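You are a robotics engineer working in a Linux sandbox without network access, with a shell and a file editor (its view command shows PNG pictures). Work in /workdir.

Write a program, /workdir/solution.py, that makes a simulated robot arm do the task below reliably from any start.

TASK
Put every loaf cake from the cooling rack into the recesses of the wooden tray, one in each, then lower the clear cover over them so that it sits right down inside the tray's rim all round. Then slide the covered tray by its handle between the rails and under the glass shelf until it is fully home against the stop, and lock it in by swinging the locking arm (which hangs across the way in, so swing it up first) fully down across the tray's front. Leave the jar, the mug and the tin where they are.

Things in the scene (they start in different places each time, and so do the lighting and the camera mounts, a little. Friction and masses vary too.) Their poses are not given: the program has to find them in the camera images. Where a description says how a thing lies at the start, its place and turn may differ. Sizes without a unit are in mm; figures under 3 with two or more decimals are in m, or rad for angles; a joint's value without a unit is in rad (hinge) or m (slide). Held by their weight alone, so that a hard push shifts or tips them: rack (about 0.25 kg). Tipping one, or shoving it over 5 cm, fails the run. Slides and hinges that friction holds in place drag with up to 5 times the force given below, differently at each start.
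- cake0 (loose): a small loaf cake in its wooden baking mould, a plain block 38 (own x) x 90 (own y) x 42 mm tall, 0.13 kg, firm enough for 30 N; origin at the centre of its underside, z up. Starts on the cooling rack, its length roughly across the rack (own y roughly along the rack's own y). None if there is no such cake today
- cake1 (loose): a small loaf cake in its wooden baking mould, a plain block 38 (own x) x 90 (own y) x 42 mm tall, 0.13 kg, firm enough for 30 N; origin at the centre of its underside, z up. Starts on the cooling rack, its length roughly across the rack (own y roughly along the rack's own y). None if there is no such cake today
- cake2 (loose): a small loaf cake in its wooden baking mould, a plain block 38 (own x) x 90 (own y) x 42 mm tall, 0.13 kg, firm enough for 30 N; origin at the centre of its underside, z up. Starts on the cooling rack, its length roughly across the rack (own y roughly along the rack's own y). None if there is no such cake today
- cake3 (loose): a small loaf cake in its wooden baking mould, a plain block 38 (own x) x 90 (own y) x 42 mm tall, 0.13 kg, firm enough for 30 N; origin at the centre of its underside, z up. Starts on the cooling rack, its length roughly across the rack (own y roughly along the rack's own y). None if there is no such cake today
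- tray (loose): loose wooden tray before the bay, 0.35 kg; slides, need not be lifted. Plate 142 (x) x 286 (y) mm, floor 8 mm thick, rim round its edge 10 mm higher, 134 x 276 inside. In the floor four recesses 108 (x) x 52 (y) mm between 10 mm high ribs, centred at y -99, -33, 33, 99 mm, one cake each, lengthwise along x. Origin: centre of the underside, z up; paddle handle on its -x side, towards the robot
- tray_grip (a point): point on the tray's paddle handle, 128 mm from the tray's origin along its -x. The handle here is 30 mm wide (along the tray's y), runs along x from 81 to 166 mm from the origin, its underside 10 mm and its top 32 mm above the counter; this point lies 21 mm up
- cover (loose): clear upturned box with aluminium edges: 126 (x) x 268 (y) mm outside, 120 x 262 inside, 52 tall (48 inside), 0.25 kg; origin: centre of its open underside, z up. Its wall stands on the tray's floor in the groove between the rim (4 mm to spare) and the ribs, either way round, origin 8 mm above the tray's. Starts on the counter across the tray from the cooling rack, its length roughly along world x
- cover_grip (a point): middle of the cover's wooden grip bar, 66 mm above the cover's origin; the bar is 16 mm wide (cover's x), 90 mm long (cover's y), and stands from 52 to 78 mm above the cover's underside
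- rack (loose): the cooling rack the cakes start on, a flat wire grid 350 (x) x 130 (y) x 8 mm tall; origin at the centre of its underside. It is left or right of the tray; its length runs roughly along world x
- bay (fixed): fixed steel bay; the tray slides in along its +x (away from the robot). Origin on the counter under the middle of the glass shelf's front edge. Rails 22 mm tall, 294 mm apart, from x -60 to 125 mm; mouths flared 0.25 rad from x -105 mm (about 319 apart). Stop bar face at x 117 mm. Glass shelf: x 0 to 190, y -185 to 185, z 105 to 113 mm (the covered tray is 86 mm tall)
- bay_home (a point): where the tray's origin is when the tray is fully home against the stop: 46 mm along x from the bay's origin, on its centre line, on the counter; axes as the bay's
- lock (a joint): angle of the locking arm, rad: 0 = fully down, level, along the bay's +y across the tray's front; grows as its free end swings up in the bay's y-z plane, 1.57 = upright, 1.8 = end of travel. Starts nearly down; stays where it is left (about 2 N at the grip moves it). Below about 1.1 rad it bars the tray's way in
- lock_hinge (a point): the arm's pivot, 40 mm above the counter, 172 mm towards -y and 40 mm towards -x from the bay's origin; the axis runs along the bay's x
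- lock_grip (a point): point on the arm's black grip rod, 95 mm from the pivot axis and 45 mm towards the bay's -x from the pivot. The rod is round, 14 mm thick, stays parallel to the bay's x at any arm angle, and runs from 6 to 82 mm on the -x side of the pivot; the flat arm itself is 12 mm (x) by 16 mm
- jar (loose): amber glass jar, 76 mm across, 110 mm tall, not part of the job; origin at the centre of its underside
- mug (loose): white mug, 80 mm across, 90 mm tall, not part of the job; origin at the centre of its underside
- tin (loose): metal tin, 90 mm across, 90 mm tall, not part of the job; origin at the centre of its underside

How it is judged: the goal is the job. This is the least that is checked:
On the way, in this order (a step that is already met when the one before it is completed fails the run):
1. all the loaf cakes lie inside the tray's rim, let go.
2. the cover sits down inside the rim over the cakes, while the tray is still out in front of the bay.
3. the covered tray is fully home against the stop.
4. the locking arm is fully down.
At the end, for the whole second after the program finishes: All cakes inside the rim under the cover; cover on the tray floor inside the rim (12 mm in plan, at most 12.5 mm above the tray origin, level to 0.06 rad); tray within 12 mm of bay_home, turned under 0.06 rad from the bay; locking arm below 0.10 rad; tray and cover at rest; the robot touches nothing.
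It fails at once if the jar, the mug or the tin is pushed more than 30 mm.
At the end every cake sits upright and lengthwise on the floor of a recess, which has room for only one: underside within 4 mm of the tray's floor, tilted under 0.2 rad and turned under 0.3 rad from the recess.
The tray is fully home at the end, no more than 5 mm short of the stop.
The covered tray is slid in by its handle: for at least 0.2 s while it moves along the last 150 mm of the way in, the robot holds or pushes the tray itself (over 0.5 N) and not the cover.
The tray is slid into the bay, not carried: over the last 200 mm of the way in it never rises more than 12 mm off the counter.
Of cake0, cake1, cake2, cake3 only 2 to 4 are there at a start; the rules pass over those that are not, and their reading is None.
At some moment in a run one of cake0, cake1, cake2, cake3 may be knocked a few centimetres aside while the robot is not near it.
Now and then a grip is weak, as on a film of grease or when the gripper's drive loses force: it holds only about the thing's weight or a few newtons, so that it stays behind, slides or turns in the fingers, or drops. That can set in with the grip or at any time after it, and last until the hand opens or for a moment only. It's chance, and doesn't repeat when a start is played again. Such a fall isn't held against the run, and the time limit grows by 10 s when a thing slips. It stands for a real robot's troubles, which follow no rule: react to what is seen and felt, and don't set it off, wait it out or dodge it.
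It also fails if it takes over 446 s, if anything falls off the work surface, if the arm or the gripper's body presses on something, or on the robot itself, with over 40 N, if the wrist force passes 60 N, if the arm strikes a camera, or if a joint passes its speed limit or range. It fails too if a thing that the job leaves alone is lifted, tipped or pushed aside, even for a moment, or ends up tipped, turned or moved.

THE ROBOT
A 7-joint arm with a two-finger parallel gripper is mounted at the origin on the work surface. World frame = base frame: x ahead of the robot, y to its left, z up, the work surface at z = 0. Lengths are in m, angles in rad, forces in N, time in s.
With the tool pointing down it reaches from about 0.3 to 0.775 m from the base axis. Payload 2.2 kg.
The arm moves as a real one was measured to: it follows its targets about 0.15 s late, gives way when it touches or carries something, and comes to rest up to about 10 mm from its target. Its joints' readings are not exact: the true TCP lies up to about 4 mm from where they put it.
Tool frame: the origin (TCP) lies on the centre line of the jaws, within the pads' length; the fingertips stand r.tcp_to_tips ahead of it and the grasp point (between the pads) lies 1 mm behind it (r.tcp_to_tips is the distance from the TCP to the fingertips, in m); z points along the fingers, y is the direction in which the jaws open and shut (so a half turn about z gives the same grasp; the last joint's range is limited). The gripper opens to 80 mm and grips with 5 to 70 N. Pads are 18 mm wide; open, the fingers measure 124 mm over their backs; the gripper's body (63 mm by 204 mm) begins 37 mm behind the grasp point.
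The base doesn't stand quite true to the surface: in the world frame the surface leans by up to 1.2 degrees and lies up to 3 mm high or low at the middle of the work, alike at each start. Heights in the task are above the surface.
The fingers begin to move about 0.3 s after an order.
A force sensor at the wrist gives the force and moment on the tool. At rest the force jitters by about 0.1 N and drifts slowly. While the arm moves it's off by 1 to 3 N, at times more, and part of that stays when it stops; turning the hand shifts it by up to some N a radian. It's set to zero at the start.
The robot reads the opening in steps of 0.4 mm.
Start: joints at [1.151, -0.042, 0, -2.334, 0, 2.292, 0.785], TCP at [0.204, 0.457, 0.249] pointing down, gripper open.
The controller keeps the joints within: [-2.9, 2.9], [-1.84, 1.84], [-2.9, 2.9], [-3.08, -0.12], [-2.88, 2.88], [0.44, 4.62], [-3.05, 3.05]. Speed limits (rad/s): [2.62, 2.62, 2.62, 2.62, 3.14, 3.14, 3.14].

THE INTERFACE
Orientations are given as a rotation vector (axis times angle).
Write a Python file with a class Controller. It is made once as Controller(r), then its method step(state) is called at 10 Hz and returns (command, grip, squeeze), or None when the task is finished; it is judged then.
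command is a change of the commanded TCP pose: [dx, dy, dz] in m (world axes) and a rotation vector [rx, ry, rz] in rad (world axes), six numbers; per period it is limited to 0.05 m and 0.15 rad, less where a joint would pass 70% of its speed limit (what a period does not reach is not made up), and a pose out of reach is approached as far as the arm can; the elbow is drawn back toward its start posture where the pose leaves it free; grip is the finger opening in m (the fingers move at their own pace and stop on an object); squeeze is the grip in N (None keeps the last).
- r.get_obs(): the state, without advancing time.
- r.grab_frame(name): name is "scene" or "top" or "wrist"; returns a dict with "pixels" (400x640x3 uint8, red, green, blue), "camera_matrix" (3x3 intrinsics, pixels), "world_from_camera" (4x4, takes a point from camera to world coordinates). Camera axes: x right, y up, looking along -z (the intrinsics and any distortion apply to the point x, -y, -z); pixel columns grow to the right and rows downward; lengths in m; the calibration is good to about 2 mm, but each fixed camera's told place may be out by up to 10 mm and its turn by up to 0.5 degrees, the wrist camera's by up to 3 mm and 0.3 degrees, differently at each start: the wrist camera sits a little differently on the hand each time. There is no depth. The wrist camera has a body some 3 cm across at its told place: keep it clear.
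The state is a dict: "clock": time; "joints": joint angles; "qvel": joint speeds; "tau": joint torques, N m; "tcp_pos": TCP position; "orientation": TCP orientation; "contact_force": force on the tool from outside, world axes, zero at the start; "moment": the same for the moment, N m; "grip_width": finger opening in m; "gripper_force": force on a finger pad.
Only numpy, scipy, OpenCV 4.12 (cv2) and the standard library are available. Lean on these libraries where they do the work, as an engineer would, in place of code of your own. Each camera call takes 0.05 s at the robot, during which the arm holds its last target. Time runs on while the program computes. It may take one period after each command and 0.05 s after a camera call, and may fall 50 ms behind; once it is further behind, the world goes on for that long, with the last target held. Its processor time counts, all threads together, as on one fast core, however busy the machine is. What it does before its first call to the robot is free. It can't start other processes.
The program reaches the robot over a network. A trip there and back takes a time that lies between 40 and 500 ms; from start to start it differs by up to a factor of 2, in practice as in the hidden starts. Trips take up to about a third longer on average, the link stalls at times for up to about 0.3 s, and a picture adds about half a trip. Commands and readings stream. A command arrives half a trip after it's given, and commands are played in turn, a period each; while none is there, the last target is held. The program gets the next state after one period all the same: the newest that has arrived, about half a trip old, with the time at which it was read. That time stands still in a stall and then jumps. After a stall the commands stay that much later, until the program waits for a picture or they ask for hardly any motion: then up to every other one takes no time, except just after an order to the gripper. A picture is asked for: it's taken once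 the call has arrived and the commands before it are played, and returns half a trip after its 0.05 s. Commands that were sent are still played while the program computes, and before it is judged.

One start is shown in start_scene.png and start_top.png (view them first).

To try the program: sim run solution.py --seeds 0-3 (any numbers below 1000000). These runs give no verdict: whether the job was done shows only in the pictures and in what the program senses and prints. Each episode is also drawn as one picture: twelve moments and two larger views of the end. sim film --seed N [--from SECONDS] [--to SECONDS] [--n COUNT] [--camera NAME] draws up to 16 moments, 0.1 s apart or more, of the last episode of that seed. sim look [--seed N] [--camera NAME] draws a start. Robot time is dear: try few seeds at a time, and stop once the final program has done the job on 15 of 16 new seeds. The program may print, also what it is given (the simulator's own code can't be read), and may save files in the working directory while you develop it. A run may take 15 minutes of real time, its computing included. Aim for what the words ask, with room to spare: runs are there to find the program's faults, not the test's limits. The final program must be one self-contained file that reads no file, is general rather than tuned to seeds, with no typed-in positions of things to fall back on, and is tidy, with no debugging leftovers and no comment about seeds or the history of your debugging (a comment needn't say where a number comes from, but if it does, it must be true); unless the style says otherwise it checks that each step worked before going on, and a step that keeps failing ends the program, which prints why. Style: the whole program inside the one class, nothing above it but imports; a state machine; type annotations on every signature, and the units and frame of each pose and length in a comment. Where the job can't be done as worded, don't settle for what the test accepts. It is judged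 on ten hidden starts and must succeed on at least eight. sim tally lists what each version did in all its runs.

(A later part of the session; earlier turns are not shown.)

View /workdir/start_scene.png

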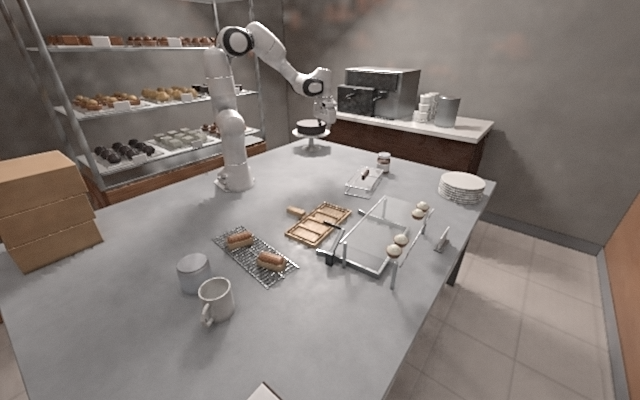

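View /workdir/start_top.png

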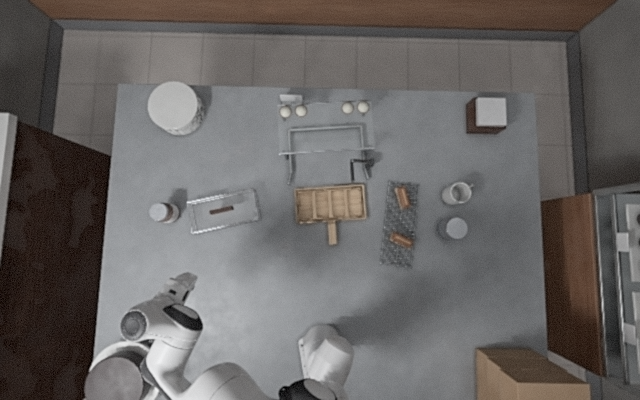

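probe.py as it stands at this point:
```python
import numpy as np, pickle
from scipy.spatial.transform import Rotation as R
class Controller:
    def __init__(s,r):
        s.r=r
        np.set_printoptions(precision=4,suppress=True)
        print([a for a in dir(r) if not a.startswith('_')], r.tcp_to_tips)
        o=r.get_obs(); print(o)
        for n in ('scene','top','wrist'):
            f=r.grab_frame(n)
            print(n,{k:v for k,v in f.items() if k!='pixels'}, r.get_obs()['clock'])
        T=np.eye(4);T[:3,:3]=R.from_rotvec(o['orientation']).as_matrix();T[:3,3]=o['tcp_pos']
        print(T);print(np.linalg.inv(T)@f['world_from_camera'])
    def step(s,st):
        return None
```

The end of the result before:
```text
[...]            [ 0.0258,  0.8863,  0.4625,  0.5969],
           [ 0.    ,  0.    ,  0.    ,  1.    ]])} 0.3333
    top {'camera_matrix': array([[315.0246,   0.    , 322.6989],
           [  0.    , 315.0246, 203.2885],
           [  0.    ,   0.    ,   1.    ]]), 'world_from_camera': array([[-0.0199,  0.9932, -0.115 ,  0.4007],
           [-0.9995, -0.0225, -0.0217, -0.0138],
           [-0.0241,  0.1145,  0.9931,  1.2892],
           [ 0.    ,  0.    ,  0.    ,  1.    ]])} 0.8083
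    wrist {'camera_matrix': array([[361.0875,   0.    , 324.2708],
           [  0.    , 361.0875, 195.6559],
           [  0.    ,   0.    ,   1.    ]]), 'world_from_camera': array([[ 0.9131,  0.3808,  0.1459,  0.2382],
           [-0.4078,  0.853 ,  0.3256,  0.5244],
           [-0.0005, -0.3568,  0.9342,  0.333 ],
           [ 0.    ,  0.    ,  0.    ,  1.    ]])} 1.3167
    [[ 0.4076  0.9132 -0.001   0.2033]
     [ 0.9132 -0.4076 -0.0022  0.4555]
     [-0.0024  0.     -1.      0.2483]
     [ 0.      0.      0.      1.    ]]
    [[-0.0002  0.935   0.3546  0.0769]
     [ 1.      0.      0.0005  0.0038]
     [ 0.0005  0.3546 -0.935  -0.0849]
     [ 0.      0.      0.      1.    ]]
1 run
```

```bash
cd /workdir; cat > probe.py <<'E'
import numpy as np, pickle
from scipy.spatial.transform import Rotation as R
def down(psi): return R.from_euler('z',psi)*R.from_euler('x',np.pi)
class Controller:
    def __init__(s,r):
        s.r=r; s.st=r.get_obs(); s.p=s.st['tcp_pos'].copy(); s.R=R.from_rotvec(s.st['orientation'])
        s.psi=1.151
        s.g=s.run(); s.log=[]; s.fr=[]; s.grip=0.08
    def move(s,p,psi,v=0.25):
        p=np.array(p,float); n=int(max(np.linalg.norm(p-s.p)/v,abs(psi-s.psi)/0.8,0.3)*15)+1
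        p0=s.p.copy(); a0=s.psi
        for i in range(1,n+1):
            u=(1-np.cos(np.pi*i/n))/2
            q=p0+(p-p0)*u; Q=down(a0+(psi-a0)*u)
            d=np.r_[q-s.p,(Q*s.R.inv()).as_rotvec()]; s.p=q; s.R=Q
            yield d
        s.psi=psi
    def wait(s,n):
        for i in range(n): yield np.zeros(6)
    def snap(s,n='wrist'):
        f=s.r.grab_frame(n); f['name']=n; f['st']=s.r.get_obs(); s.fr.append(f)
    def run(s):
        s.snap('top'); s.snap('scene'); s.snap()
        for p,psi in [((0.40,0.33,0.25),1.57),((0.40,0.33,0.15),1.57),((0.5,0.0,0.28),0),((0.55,0.0,0.16),0),((0.64,-0.03,0.24),0),((0.47,-0.3,0.28),0),((0.51,-0.31,0.15),-1.57),((0.55,0,0.25),1.57),((0.55,0,0.22),3.14),((0.63,-0.08,0.2),3.14)]:
            yield from s.move(p,psi); yield from s.wait(12); s.snap()
            print(np.round((s.st['tcp_pos']-s.p)*1000,1),np.round((R.from_rotvec(s.st['orientation'])*s.R.inv()).as_rotvec(),4),np.round(s.st['contact_force'],1),np.round(s.st['joints'],2))
        for d in [(2,0,0),(2,0,0),(2,0,0),(-2,0,0),(-2,0,0),(-2,0,0),(0,2,0),(0,2,0),(0,2,0),(0,-2,0),(0,-2,0),(0,-2,0),(0,0,-2),(0,0,-2),(0,0,2),(0,0,2)]:
            yield from s.move(s.p+np.array(d)/1000,s.psi); yield from s.wait(6)
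        s.grip=0.03; yield from s.wait(15); s.snap()
        pickle.dump((s.log,s.fr),open('data/p1.pkl','wb'))
    def step(s,st):
        s.st=st
        d=next(s.g,None)
        s.log.append((st,s.p.copy(),s.R.as_rotvec(),s.grip))
        return None if d is None else (d,s.grip,20)
E
sim run probe.py --seeds 1; python3 -c "
import pickle,cv2,numpy as np
L,F=pickle.load(open('data/p1.pkl','rb'))
I=[f['pixels'][...,::-1] for f in F[2:]]
cv2.imwrite('m.png',np.vstack([np.hstack(I[i:i+3]) for i in (0,3,6,9)]))"
```

View /workdir/m.png

```text
seed 1: ran (60.98 s)
  peaks (forces smoothed over 0.04 s; joint_speed as a share of its limit): {'wrist_N': 1.47, 'joint_speed': 0.31}
  printed:
    [-2.6 -1.4  0.3] [ 0.0063 -0.0064 -0.0149] [0.3 0.6 0.3] [ 0.87 -0.   -0.17 -2.29  0.    2.29 -0.08]
    [-1.3 -2.4 -1.9] [-0.0209  0.0053 -0.0092] [ 0.1  0.9 -0. ] [ 0.78  0.2  -0.09 -2.33  0.01  2.51 -0.09]
    [ 0.9  2.  -2.7] [ 0.0089 -0.0161  0.0104] [-1.7 -0.3 -0. ] [ 0.2  -0.09 -0.19 -2.31 -0.01  2.24  0.79]
    [-3.1  0.  -1.4] [-0.0145  0.0116 -0.0061] [-2.1 -0.2  0.1] [ 0.1   0.25 -0.1  -2.22  0.01  2.46  0.79]
    [-2.2  0.9 -0.4] [-0.0108 -0.0178 -0.0127] [-1.7 -0.2  0.1] [ 0.02  0.35 -0.06 -1.84  0.01  2.2   0.74]
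    [ 5.6 -1.2 -4. ] [-0.0073 -0.007  -0.0143] [-1.5 -0.1  0. ] [-0.41  0.09 -0.15 -2.09  0.01  2.19  0.23]
    [-6.5  4.9  2.2] [0.0041 0.0199 0.014 ] [-2.5  2.1  0. ] [-0.44  0.36 -0.1  -2.06  0.05  2.4   1.77]
    [ 3.4  0.1 -5.1] [-0.0046 -0.0138 -0.0127] [ 0.1  0.5 -0.1] [-0.15  0.11  0.15 -2.16 -0.03  2.28 -0.75]
    [-4.  -0.   2.2] [-0.0092  0.0233 -0.012 ] [-0.2  2.6  0.1] [-0.08  0.14  0.09 -2.18 -0.03  2.29 -2.32]
    [-1.4 -1.4 -1.1] [-0.0166 -0.0102 -0.0119] [-0.2  2.6  0.4] [-0.13  0.39  0.   -1.88 -0.02  2.28 -2.45]
seed 1 drawn, picture: /workdir/pics/film_2_1.png
1 run
```

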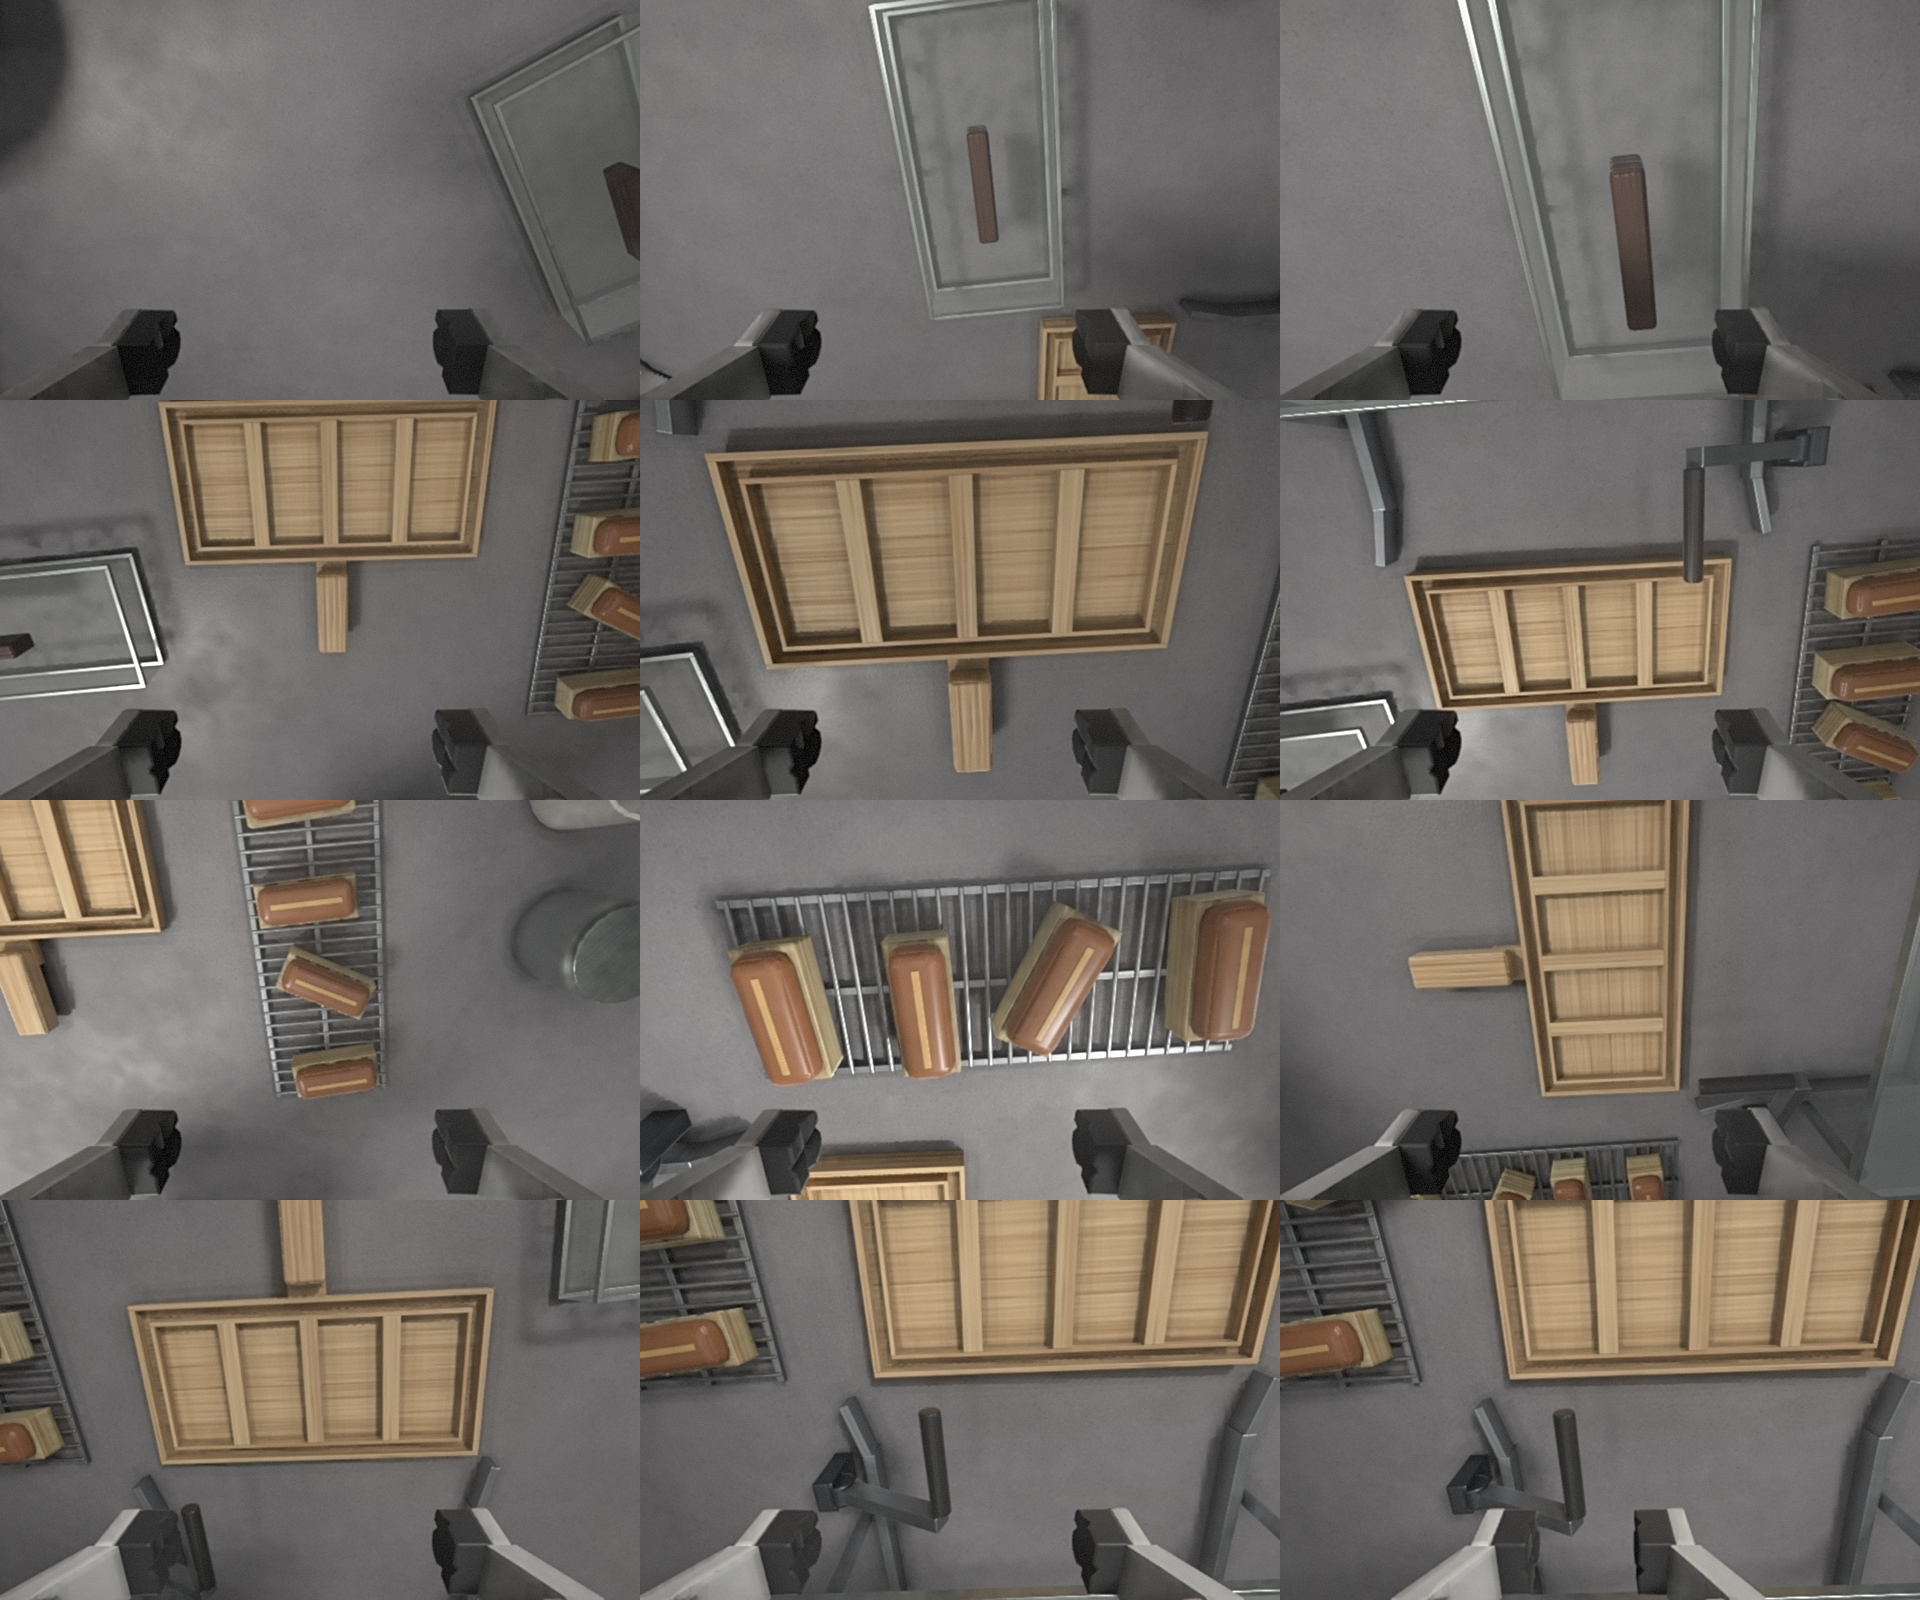

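```bash
cd /workdir; python3 -c "
import pickle,cv2,numpy as np
from scipy.spatial.transform import Rotation as R
np.set_printoptions(precision=2,suppress=True,linewidth=200)
L,F=pickle.load(open('data/p1.pkl','rb'))
p0=L[-200][1]
for st,p,r,g in L[-225::2]:
  print(round(st['clock'],2),(p-p0)*1000,(st['tcp_pos']-p0)*1000,(R.from_rotvec(st['orientation'])*R.from_rotvec(r).inv()).as_rotvec()*1000,st['contact_force'],round(st['grip_width'],4))
np.set_printoptions(precision=4)
for f in F[2:]:
  o=f['st'];T=np.eye(4);T[:3,:3]=R.from_rotvec(o['orientation']).as_matrix();T[:3,3]=o['tcp_pos']
  M=np.linalg.inv(T)@f['world_from_camera'];print(M[:3,3],R.from_matrix(M[:3,:3]).as_rotvec())
I=[cv2.resize(F[i]['pixels'][...,::-1],None,fx=2.5,fy=2.5,interpolation=cv2.INTER_CUBIC) for i in (6,9)]
cv2.imwrite('m.png',np.vstack(I))
I=[cv2.resize(F[i]['pixels'][...,::-1],None,fx=2.5,fy=2.5,interpolation=cv2.INTER_CUBIC) for i in (7,12)]
cv2.imwrite('m2.png',np.vstack(I))
"
```

View /workdir/m.png

View /workdir/m2.png

```text
35.48 [-80.    80.    20.33] [-83.94  79.83  26.97] [  -9.83   20.77 -275.7 ] [1.   2.05 1.36] 0.0801
35.68 [-80.  80.  20.] [-84.01  79.89  24.94] [  -8.49   22.44 -180.88] [0.43 1.87 1.04] 0.0801
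35.88 [-80.  80.  20.] [-84.02  79.93  23.45] [ -7.26  23.07 -98.76] [-0.13  2.91  0.36] 0.0801
36.08 [-80.  80.  20.] [-84.02  80.11  22.57] [ -6.42  23.34 -42.83] [-0.01  2.6   0.26] 0.0801
36.28 [-80.  80.  20.] [-84.    80.23  22.29] [ -6.54  23.39 -18.36] [-0.24  2.69 -0.  ] 0.0801
36.48 [-80.  80.  20.] [-83.98  80.15  22.27] [ -7.31  23.33 -13.67] [-0.16  2.7   0.11] 0.0801
36.67 [-80.  80.  20.] [-83.97  80.09  22.24] [ -8.08  23.33 -12.65] [-0.08  2.55  0.21] 0.0801
36.88 [-80.  80.  20.] [-83.96  80.    22.2 ] [ -8.82  23.32 -12.23] [-0.01  2.61  0.44] 0.0801
37.59 [-64.94  64.94  16.23] [-83.95  79.81  22.13] [-10.84  23.32 -11.36] [-0.12  2.79  0.17] 0.0801
37.79 [-31.1   31.1    7.77] [-83.95  79.8   22.13] [-10.88  23.32 -11.34] [0.07 2.41 0.08] 0.0801
38.0 [-3.96  3.96  0.99] [-83.25  77.77  21.82] [-11.12  20.76 -11.53] [-0.8   3.61  0.04] 0.0801
38.21 [0. 0. 0.] [-68.53  57.82  20.07] [-13.79   8.8  -13.21] [-0.12  3.94 -1.07] 0.0801
38.41 [0. 0. 0.] [-34.89  21.69  11.82] [-18.34  -6.53 -15.56] [0.31 3.88 0.8 ] 0.0801
38.6 [0. 0. 0.] [-8.39  0.21 -0.21] [-17.68 -15.33 -14.77] [ 0.98  1.47 -1.05] 0.0801
38.77 [0. 0. 0.] [-1.78 -1.28 -2.6 ] [-16.76 -12.52 -12.6 ] [0.24 2.87 0.26] 0.0801
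39.0 [0. 0. 0.] [-1.24 -1.36 -1.06] [-16.62 -10.76 -12.07] [-0.06  2.9   0.31] 0.0801
39.21 [0. 0. 0.] [-1.36 -1.35 -1.11] [-16.56 -10.19 -11.96] [-0.15  2.68  0.17] 0.0801
39.41 [0.19 0.   0.  ] [-1.37 -1.35 -1.11] [-16.57 -10.18 -11.94] [-0.18  2.59  0.37] 0.0801
40.12 [1.31 0.   0.  ] [-1.37 -1.35 -1.12] [-16.57 -10.15 -11.92] [-0.26  2.64  0.36] 0.0801
40.31 [2. 0. 0.] [-1.36 -1.35 -1.11] [-16.57 -10.19 -11.92] [-0.13  2.73  0.32] 0.0801
40.48 [2. 0. 0.] [-1.34 -1.35 -1.09] [-16.56 -10.23 -11.93] [-0.17  2.68  0.2 ] 0.0801
40.72 [2. 0. 0.] [-0.84 -1.43 -0.39] [-16.67 -11.09 -11.98] [0.13 2.72 0.07] 0.0801
40.92 [2. 0. 0.] [-0.64 -1.45 -0.04] [-16.64 -11.15 -12.04] [-0.12  2.77  0.04] 0.0801
41.12 [2.69 0.   0.  ] [-0.67 -1.43 -0.05] [-16.62 -11.03 -11.99] [0.14 2.7  0.33] 0.0801
41.31 [3.81 0.   0.  ] [-0.67 -1.43 -0.05] [-16.6  -11.02 -12.03] [0.06 2.62 0.08] 0.0801
41.52 [4. 0. 0.] [-0.65 -1.43 -0.03] [-16.6  -11.08 -12.02] [-0.05  2.49  0.48] 0.0801
41.69 [4. 0. 0.] [-0.41 -1.45  0.31] [-16.63 -11.43 -12.05] [-0.47  2.83  0.15] 0.0801
41.89 [4. 0. 0.] [ 0.17 -1.37  0.94] [-16.58 -11.89 -11.88] [-0.33  2.41  0.47] 0.0801
42.11 [4.19 0.   0.  ] [ 0.49 -1.39  0.7 ] [-16.51 -11.58 -11.87] [-0.33  2.62  0.36] 0.0801
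42.3 [5.31 0.   0.  ] [ 0.54 -1.4   0.66] [-16.5  -11.51 -11.9 ] [ 0.04  2.57 -0.02] 0.0801
42.52 [6. 0. 0.] [ 0.55 -1.4   0.68] [-16.49 -11.47 -11.89] [-0.08  2.72  0.29] 0.0801
42.72 [6. 0. 0.] [ 0.76 -1.42  0.78] [-16.49 -11.67 -11.91] [-0.01  2.73  0.6 ] 0.0801
42.92 [6. 0. 0.] [ 1.7  -1.4   0.88] [-16.44 -11.98 -11.75] [-0.38  2.49  0.08] 0.0801
43.11 [6. 0. 0.] [ 2.42 -1.44  0.68] [-16.36 -11.72 -11.68] [-0.55  2.75  0.01] 0.0801
43.3 [5.31 0.   0.  ] [ 2.54 -1.45  0.64] [-16.34 -11.51 -11.69] [-0.09  2.88  0.24] 0.0801
43.52 [4.19 0.   0.  ] [ 2.54 -1.45  0.67] [-16.33 -11.45 -11.71] [-0.36  2.35  0.2 ] 0.0801
43.72 [4. 0. 0.] [ 2.53 -1.43  0.66] [-16.31 -11.39 -11.68] [-0.13  2.67  0.25] 0.0801
43.92 [4. 0. 0.] [ 2.41 -1.43  0.61] [-16.24 -10.82 -11.72] [-0.01  2.47  0.27] 0.0801
44.1 [4. 0. 0.] [ 2.27 -1.41  0.55] [-16.17 -10.16 -11.73] [-0.43  2.42  0.25] 0.0801
44.32 [3.81 0.   0.  ] [ 2.24 -1.42  0.54] [-16.16 -10.   -11.72] [-0.34  2.35  0.24] 0.0801
44.52 [2.69 0.   0.  ] [ 2.23 -1.4   0.53] [-16.16  -9.97 -11.71] [-0.29  2.62  0.35] 0.0801
44.72 [2. 0. 0.] [ 2.23 -1.43  0.54] [-16.15  -9.98 -11.75] [-0.26  2.57  0.17] 0.0801
44.89 [2. 0. 0.] [ 2.2  -1.41  0.53] [-16.14  -9.81 -11.74] [0.01 2.3  0.16] 0.0801
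45.12 [2. 0. 0.] [ 2.01 -1.4   0.44] [-16.06  -8.94 -11.74] [-0.3   2.68  0.18] 0.0801
45.31 [2. 0. 0.] [ 1.93 -1.38  0.41] [-16.    -8.55 -11.74] [-0.32  2.3   0.2 ] 0.0801
45.52 [1.31 0.   0.  ] [ 1.93 -1.38  0.41] [-16.    -8.52 -11.74] [-0.23  2.47 -0.05] 0.0801
45.73 [0.19 0.   0.  ] [ 1.92 -1.38  0.4 ] [-16.    -8.49 -11.74] [-0.39  2.55  0.05] 0.0801
45.91 [0. 0. 0.] [ 1.92 -1.36  0.4 ] [-16.    -8.48 -11.72] [-0.07  2.46  0.16] 0.0801
46.12 [0. 0. 0.] [ 1.79 -1.36  0.33] [-15.94  -7.91 -11.72] [-0.01  2.42  0.1 ] 0.0801
46.3 [0. 0. 0.] [ 1.42 -1.31 -0.08] [-15.82  -6.94 -11.67] [-0.26  2.52  0.09] 0.0801
46.5 [0.   0.19 0.  ] [ 1.26 -1.29 -0.26] [-15.78  -6.55 -11.62] [-0.46  2.48  0.25] 0.0801
46.72 [0.   1.31 0.  ] [ 1.25 -1.31 -0.27] [-15.77  -6.53 -11.66] [-0.31  2.32  0.22] 0.0801
46.89 [0. 2. 0.] [ 1.26 -1.3  -0.26] [-15.77  -6.55 -11.66] [-0.16  2.39  0.33] 0.0801
47.09 [0. 2. 0.] [ 1.24 -1.3  -0.26] [-15.77  -6.51 -11.65] [0.04 2.38 0.34] 0.0801
47.32 [0. 2. 0.] [ 1.29 -0.68 -0.31] [-15.32  -6.48 -10.91] [-0.21  2.69  0.63] 0.0801
47.5 [0. 2. 0.] [ 1.35  0.1  -0.35] [-15.13  -6.4   -9.75] [-0.06  2.4   0.51] 0.0801
47.72 [0.   2.69 0.  ] [ 1.35  0.12 -0.36] [-15.14  -6.41  -9.69] [-0.07  2.43  0.29] 0.0801
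47.9 [0.   3.81 0.  ] [ 1.34  0.14 -0.37] [-15.11  -6.38  -9.69] [-0.32  2.4   0.32] 0.0801
48.12 [0. 4. 0.] [ 1.34  0.13 -0.37] [-15.12  -6.37  -9.7 ] [-0.35  2.4   0.35] 0.0801
48.32 [0. 4. 0.] [ 1.38  0.73 -0.41] [-14.86  -6.33  -8.95] [-0.12  2.4   0.26] 0.0801
48.48 [0. 4. 0.] [ 1.45  1.79 -0.48] [-14.61  -6.2   -7.44] [-0.37  2.53  0.33] 0.0801
48.69 [0.   4.19 0.  ] [ 1.47  2.1  -0.5 ] [-14.59  -6.16  -6.97] [-0.23  2.64  0.21] 0.0801
48.91 [0.   5.31 0.  ] [ 1.47  2.1  -0.5 ] [-14.59  -6.17  -6.96] [0.07 2.57 0.2 ] 0.0801
49.11 [0. 6. 0.] [ 1.47  2.12 -0.5 ] [-14.58  -6.15  -6.94] [-0.33  2.53  0.3 ] 0.0801
49.32 [0. 6. 0.] [ 1.47  2.22 -0.52] [-14.49  -6.14  -6.87] [-0.06  2.35  0.3 ] 0.0801
49.49 [0. 6. 0.] [ 1.52  3.18 -0.59] [-14.19  -6.02  -5.58] [-0.03  2.64  0.04] 0.0801
49.69 [0. 6. 0.] [ 1.58  4.05 -0.63] [-14.07  -5.93  -4.3 ] [-0.02  2.55  0.16] 0.0801
49.89 [0.   5.31 0.  ] [ 1.58  4.05 -0.64] [-14.09  -5.92  -4.29] [-0.3   2.45  0.3 ] 0.0801
50.1 [0.   4.19 0.  ] [ 1.59  4.06 -0.64] [-14.08  -5.93  -4.28] [0.06 2.47 0.32] 0.0801
50.32 [0. 4. 0.] [ 1.59  4.09 -0.63] [-14.06  -5.96  -4.26] [-0.2   2.48  0.28] 0.0801
50.52 [0. 4. 0.] [ 1.59  4.07 -0.63] [-14.06  -5.95  -4.28] [-0.25  2.3   0.39] 0.0801
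50.72 [0. 4. 0.] [ 1.58  4.06 -0.65] [-14.05  -5.92  -4.31] [-0.28  2.62  0.33] 0.0801
50.91 [0.   3.81 0.  ] [ 1.58  4.06 -0.64] [-14.05  -5.93  -4.31] [-0.11  2.43  0.43] 0.0801
51.08 [0.   2.69 0.  ] [ 1.58  4.06 -0.64] [-14.06  -5.92  -4.31] [-0.31  2.5   0.4 ] 0.0801
51.32 [0. 2. 0.] [ 1.58  4.06 -0.64] [-14.05  -5.91  -4.32] [-0.01  2.35  0.73] 0.0801
51.51 [0. 2. 0.] [ 1.59  4.07 -0.64] [-14.04  -5.93  -4.29] [-0.18  2.3   0.49] 0.0801
51.71 [0. 2. 0.] [ 1.56  3.93 -0.64] [-14.14  -5.91  -4.48] [0.01 2.43 0.43] 0.0801
51.92 [0. 2. 0.] [ 1.49  3.28 -0.63] [-14.55  -5.88  -5.43] [-0.18  2.47  0.64] 0.0801
52.12 [0.   1.31 0.  ] [ 1.48  3.26 -0.64] [-14.54  -5.85  -5.45] [-0.23  2.36  0.3 ] 0.0801
52.3 [0.   0.19 0.  ] [ 1.49  3.26 -0.64] [-14.54  -5.85  -5.46] [-0.24  2.69 -0.01] 0.0801
52.51 [0. 0. 0.] [ 1.49  3.26 -0.64] [-14.54  -5.86  -5.48] [-0.49  2.47  0.27] 0.0801
52.71 [0. 0. 0.] [ 1.42  2.73 -0.65] [-14.86  -5.81  -6.23] [-0.7   2.57  0.46] 0.0801
52.91 [0. 0. 0.] [ 1.29  1.57 -0.62] [-15.18  -5.8   -8.  ] [-0.13  2.77  0.29] 0.0801
53.1 [ 0.    0.   -0.19] [ 1.25  1.36 -0.64] [-15.17  -5.75  -8.34] [-0.21  2.38  0.14] 0.0801
53.32 [ 0.    0.   -1.31] [ 1.25  1.37 -0.64] [-15.16  -5.76  -8.32] [-0.4   2.52  0.55] 0.0801
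53.51 [ 0.  0. -2.] [ 1.25  1.37 -0.64] [-15.16  -5.75  -8.34] [-0.31  2.46 -0.03] 0.0801
53.72 [ 0.  0. -2.] [ 1.25  1.36 -0.64] [-15.16  -5.76  -8.38] [-0.28  2.65  0.27] 0.0801
53.92 [ 0.  0. -2.] [ 0.9   1.41 -1.04] [-15.07  -4.86  -8.34] [-0.15  2.29  0.36] 0.0801
54.12 [ 0.  0. -2.] [ 0.5   1.45 -1.48] [-14.95  -3.85  -8.32] [-0.24  2.49 -0.01] 0.0801
54.32 [ 0.    0.   -2.69] [ 0.5   1.46 -1.48] [-14.96  -3.85  -8.3 ] [-0.05  2.52  0.42] 0.0801
54.5 [ 0.    0.   -3.81] [ 0.5   1.45 -1.48] [-14.96  -3.84  -8.33] [-0.34  2.91  0.32] 0.0801
54.72 [ 0.  0. -4.] [ 0.5   1.47 -1.49] [-14.94  -3.84  -8.32] [-0.24  2.57  0.41] 0.0801
54.89 [ 0.  0. -4.] [ 0.19  1.5  -1.83] [-14.87  -3.06  -8.31] [-0.13  2.32  0.18] 0.0801
55.12 [ 0.  0. -4.] [-0.49  1.57 -2.58] [-14.66  -1.35  -8.32] [-0.29  2.56  0.19] 0.0801
55.32 [ 0.    0.   -3.81] [-0.57  1.59 -2.67] [-14.63  -1.14  -8.3 ] [-0.24  2.63  0.37] 0.0801
55.51 [ 0.    0.   -2.69] [-0.57  1.6  -2.67] [-14.62  -1.13  -8.31] [-0.11  2.69  0.02] 0.0801
55.72 [ 0.  0. -2.] [-0.57  1.59 -2.67] [-14.63  -1.12  -8.29] [-0.31  2.61 -0.06] 0.0801
55.92 [ 0.  0. -2.] [-0.58  1.59 -2.68] [-14.61  -1.12  -8.31] [-0.21  2.73  0.16] 0.0801
56.11 [ 0.  0. -2.] [-0.58  1.59 -2.69] [-14.63  -1.11  -8.31] [-0.04  2.51  0.19] 0.0801
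56.32 [ 0.  0. -2.] [-0.58  1.58 -2.67] [-14.64  -1.12  -8.3 ] [-0.05  2.97  0.23] 0.0801
56.51 [ 0.    0.   -1.31] [-0.58  1.59 -2.69] [-14.62  -1.1   -8.31] [-0.3   2.75  0.34] 0.0801
56.71 [ 0.    0.   -0.19] [-0.56  1.58 -2.67] [-14.65  -1.16  -8.29] [0.1  2.65 0.16] 0.0801
56.92 [0. 0. 0.] [-0.57  1.6  -2.68] [-14.63  -1.13  -8.29] [-0.26  2.66  0.14] 0.0801
57.11 [0. 0. 0.] [-0.57  1.61 -2.68] [-14.63  -1.12  -8.25] [-0.12  2.81  0.34] 0.0801
57.28 [0. 0. 0.] [-0.57  1.58 -2.67] [-14.63  -1.16  -8.34] [-0.12  2.78  0.1 ] 0.0801
57.51 [0. 0. 0.] [-0.58  1.59 -2.69] [-14.64  -1.1   -8.3 ] [-0.02  2.71  0.23] 0.0801
57.71 [0. 0. 0.] [-0.57  1.59 -2.68] [-14.63  -1.13  -8.29] [-0.03  2.9   0.18] 0.0801
57.92 [0. 0. 0.] [-0.58  1.59 -2.68] [-14.63  -1.1   -8.31] [-0.18  2.88  0.2 ] 0.0801
58.12 [0. 0. 0.] [-0.58  1.59 -2.68] [-14.64  -1.12  -8.3 ] [-0.18  2.77  0.39] 0.0801
58.29 [0. 0. 0.] [-0.57  1.59 -2.66] [-14.64  -1.15  -8.29] [-0.24  2.6   0.39] 0.0699
58.48 [0. 0. 0.] [-0.57  1.59 -2.68] [-14.63  -1.12  -8.31] [-0.09  2.66  0.21] 0.051
58.71 [0. 0. 0.] [-0.57  1.6  -2.67] [-14.63  -1.14  -8.28] [-0.17  2.81  0.13] 0.0314
58.92 [0. 0. 0.] [-0.57  1.58 -2.67] [-14.64  -1.13  -8.31] [-0.24  2.64 -0.14] 0.0299
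[ 0.0769  0.0038 -0.0849] [2.0238 2.0241 0.3714]
[ 0.077   0.0037 -0.0849] [2.0239 2.0241 0.3714]
[ 0.077   0.0037 -0.0849] [2.0234 2.0235 0.3713]
[ 0.077   0.0037 -0.0849] [2.0244 2.0242 0.3722]
[ 0.077   0.0037 -0.085 ] [2.0236 2.0238 0.3703]
[ 0.0769  0.0038 -0.0849] [2.0234 2.0239 0.3706]
[ 0.077   0.0037 -0.0849] [2.0234 2.0238 0.3712]
[ 0.0769  0.0037 -0.0851] [2.025  2.0238 0.3688]
[ 0.0769  0.0038 -0.085 ] [2.0241 2.0248 0.3708]
[ 0.0769  0.0038 -0.0849] [2.0235 2.0242 0.3709]
[ 0.0769  0.0037 -0.0849] [2.0239 2.0241 0.3714]
[ 0.0769  0.0038 -0.0849] [2.0239 2.0241 0.3714]
```

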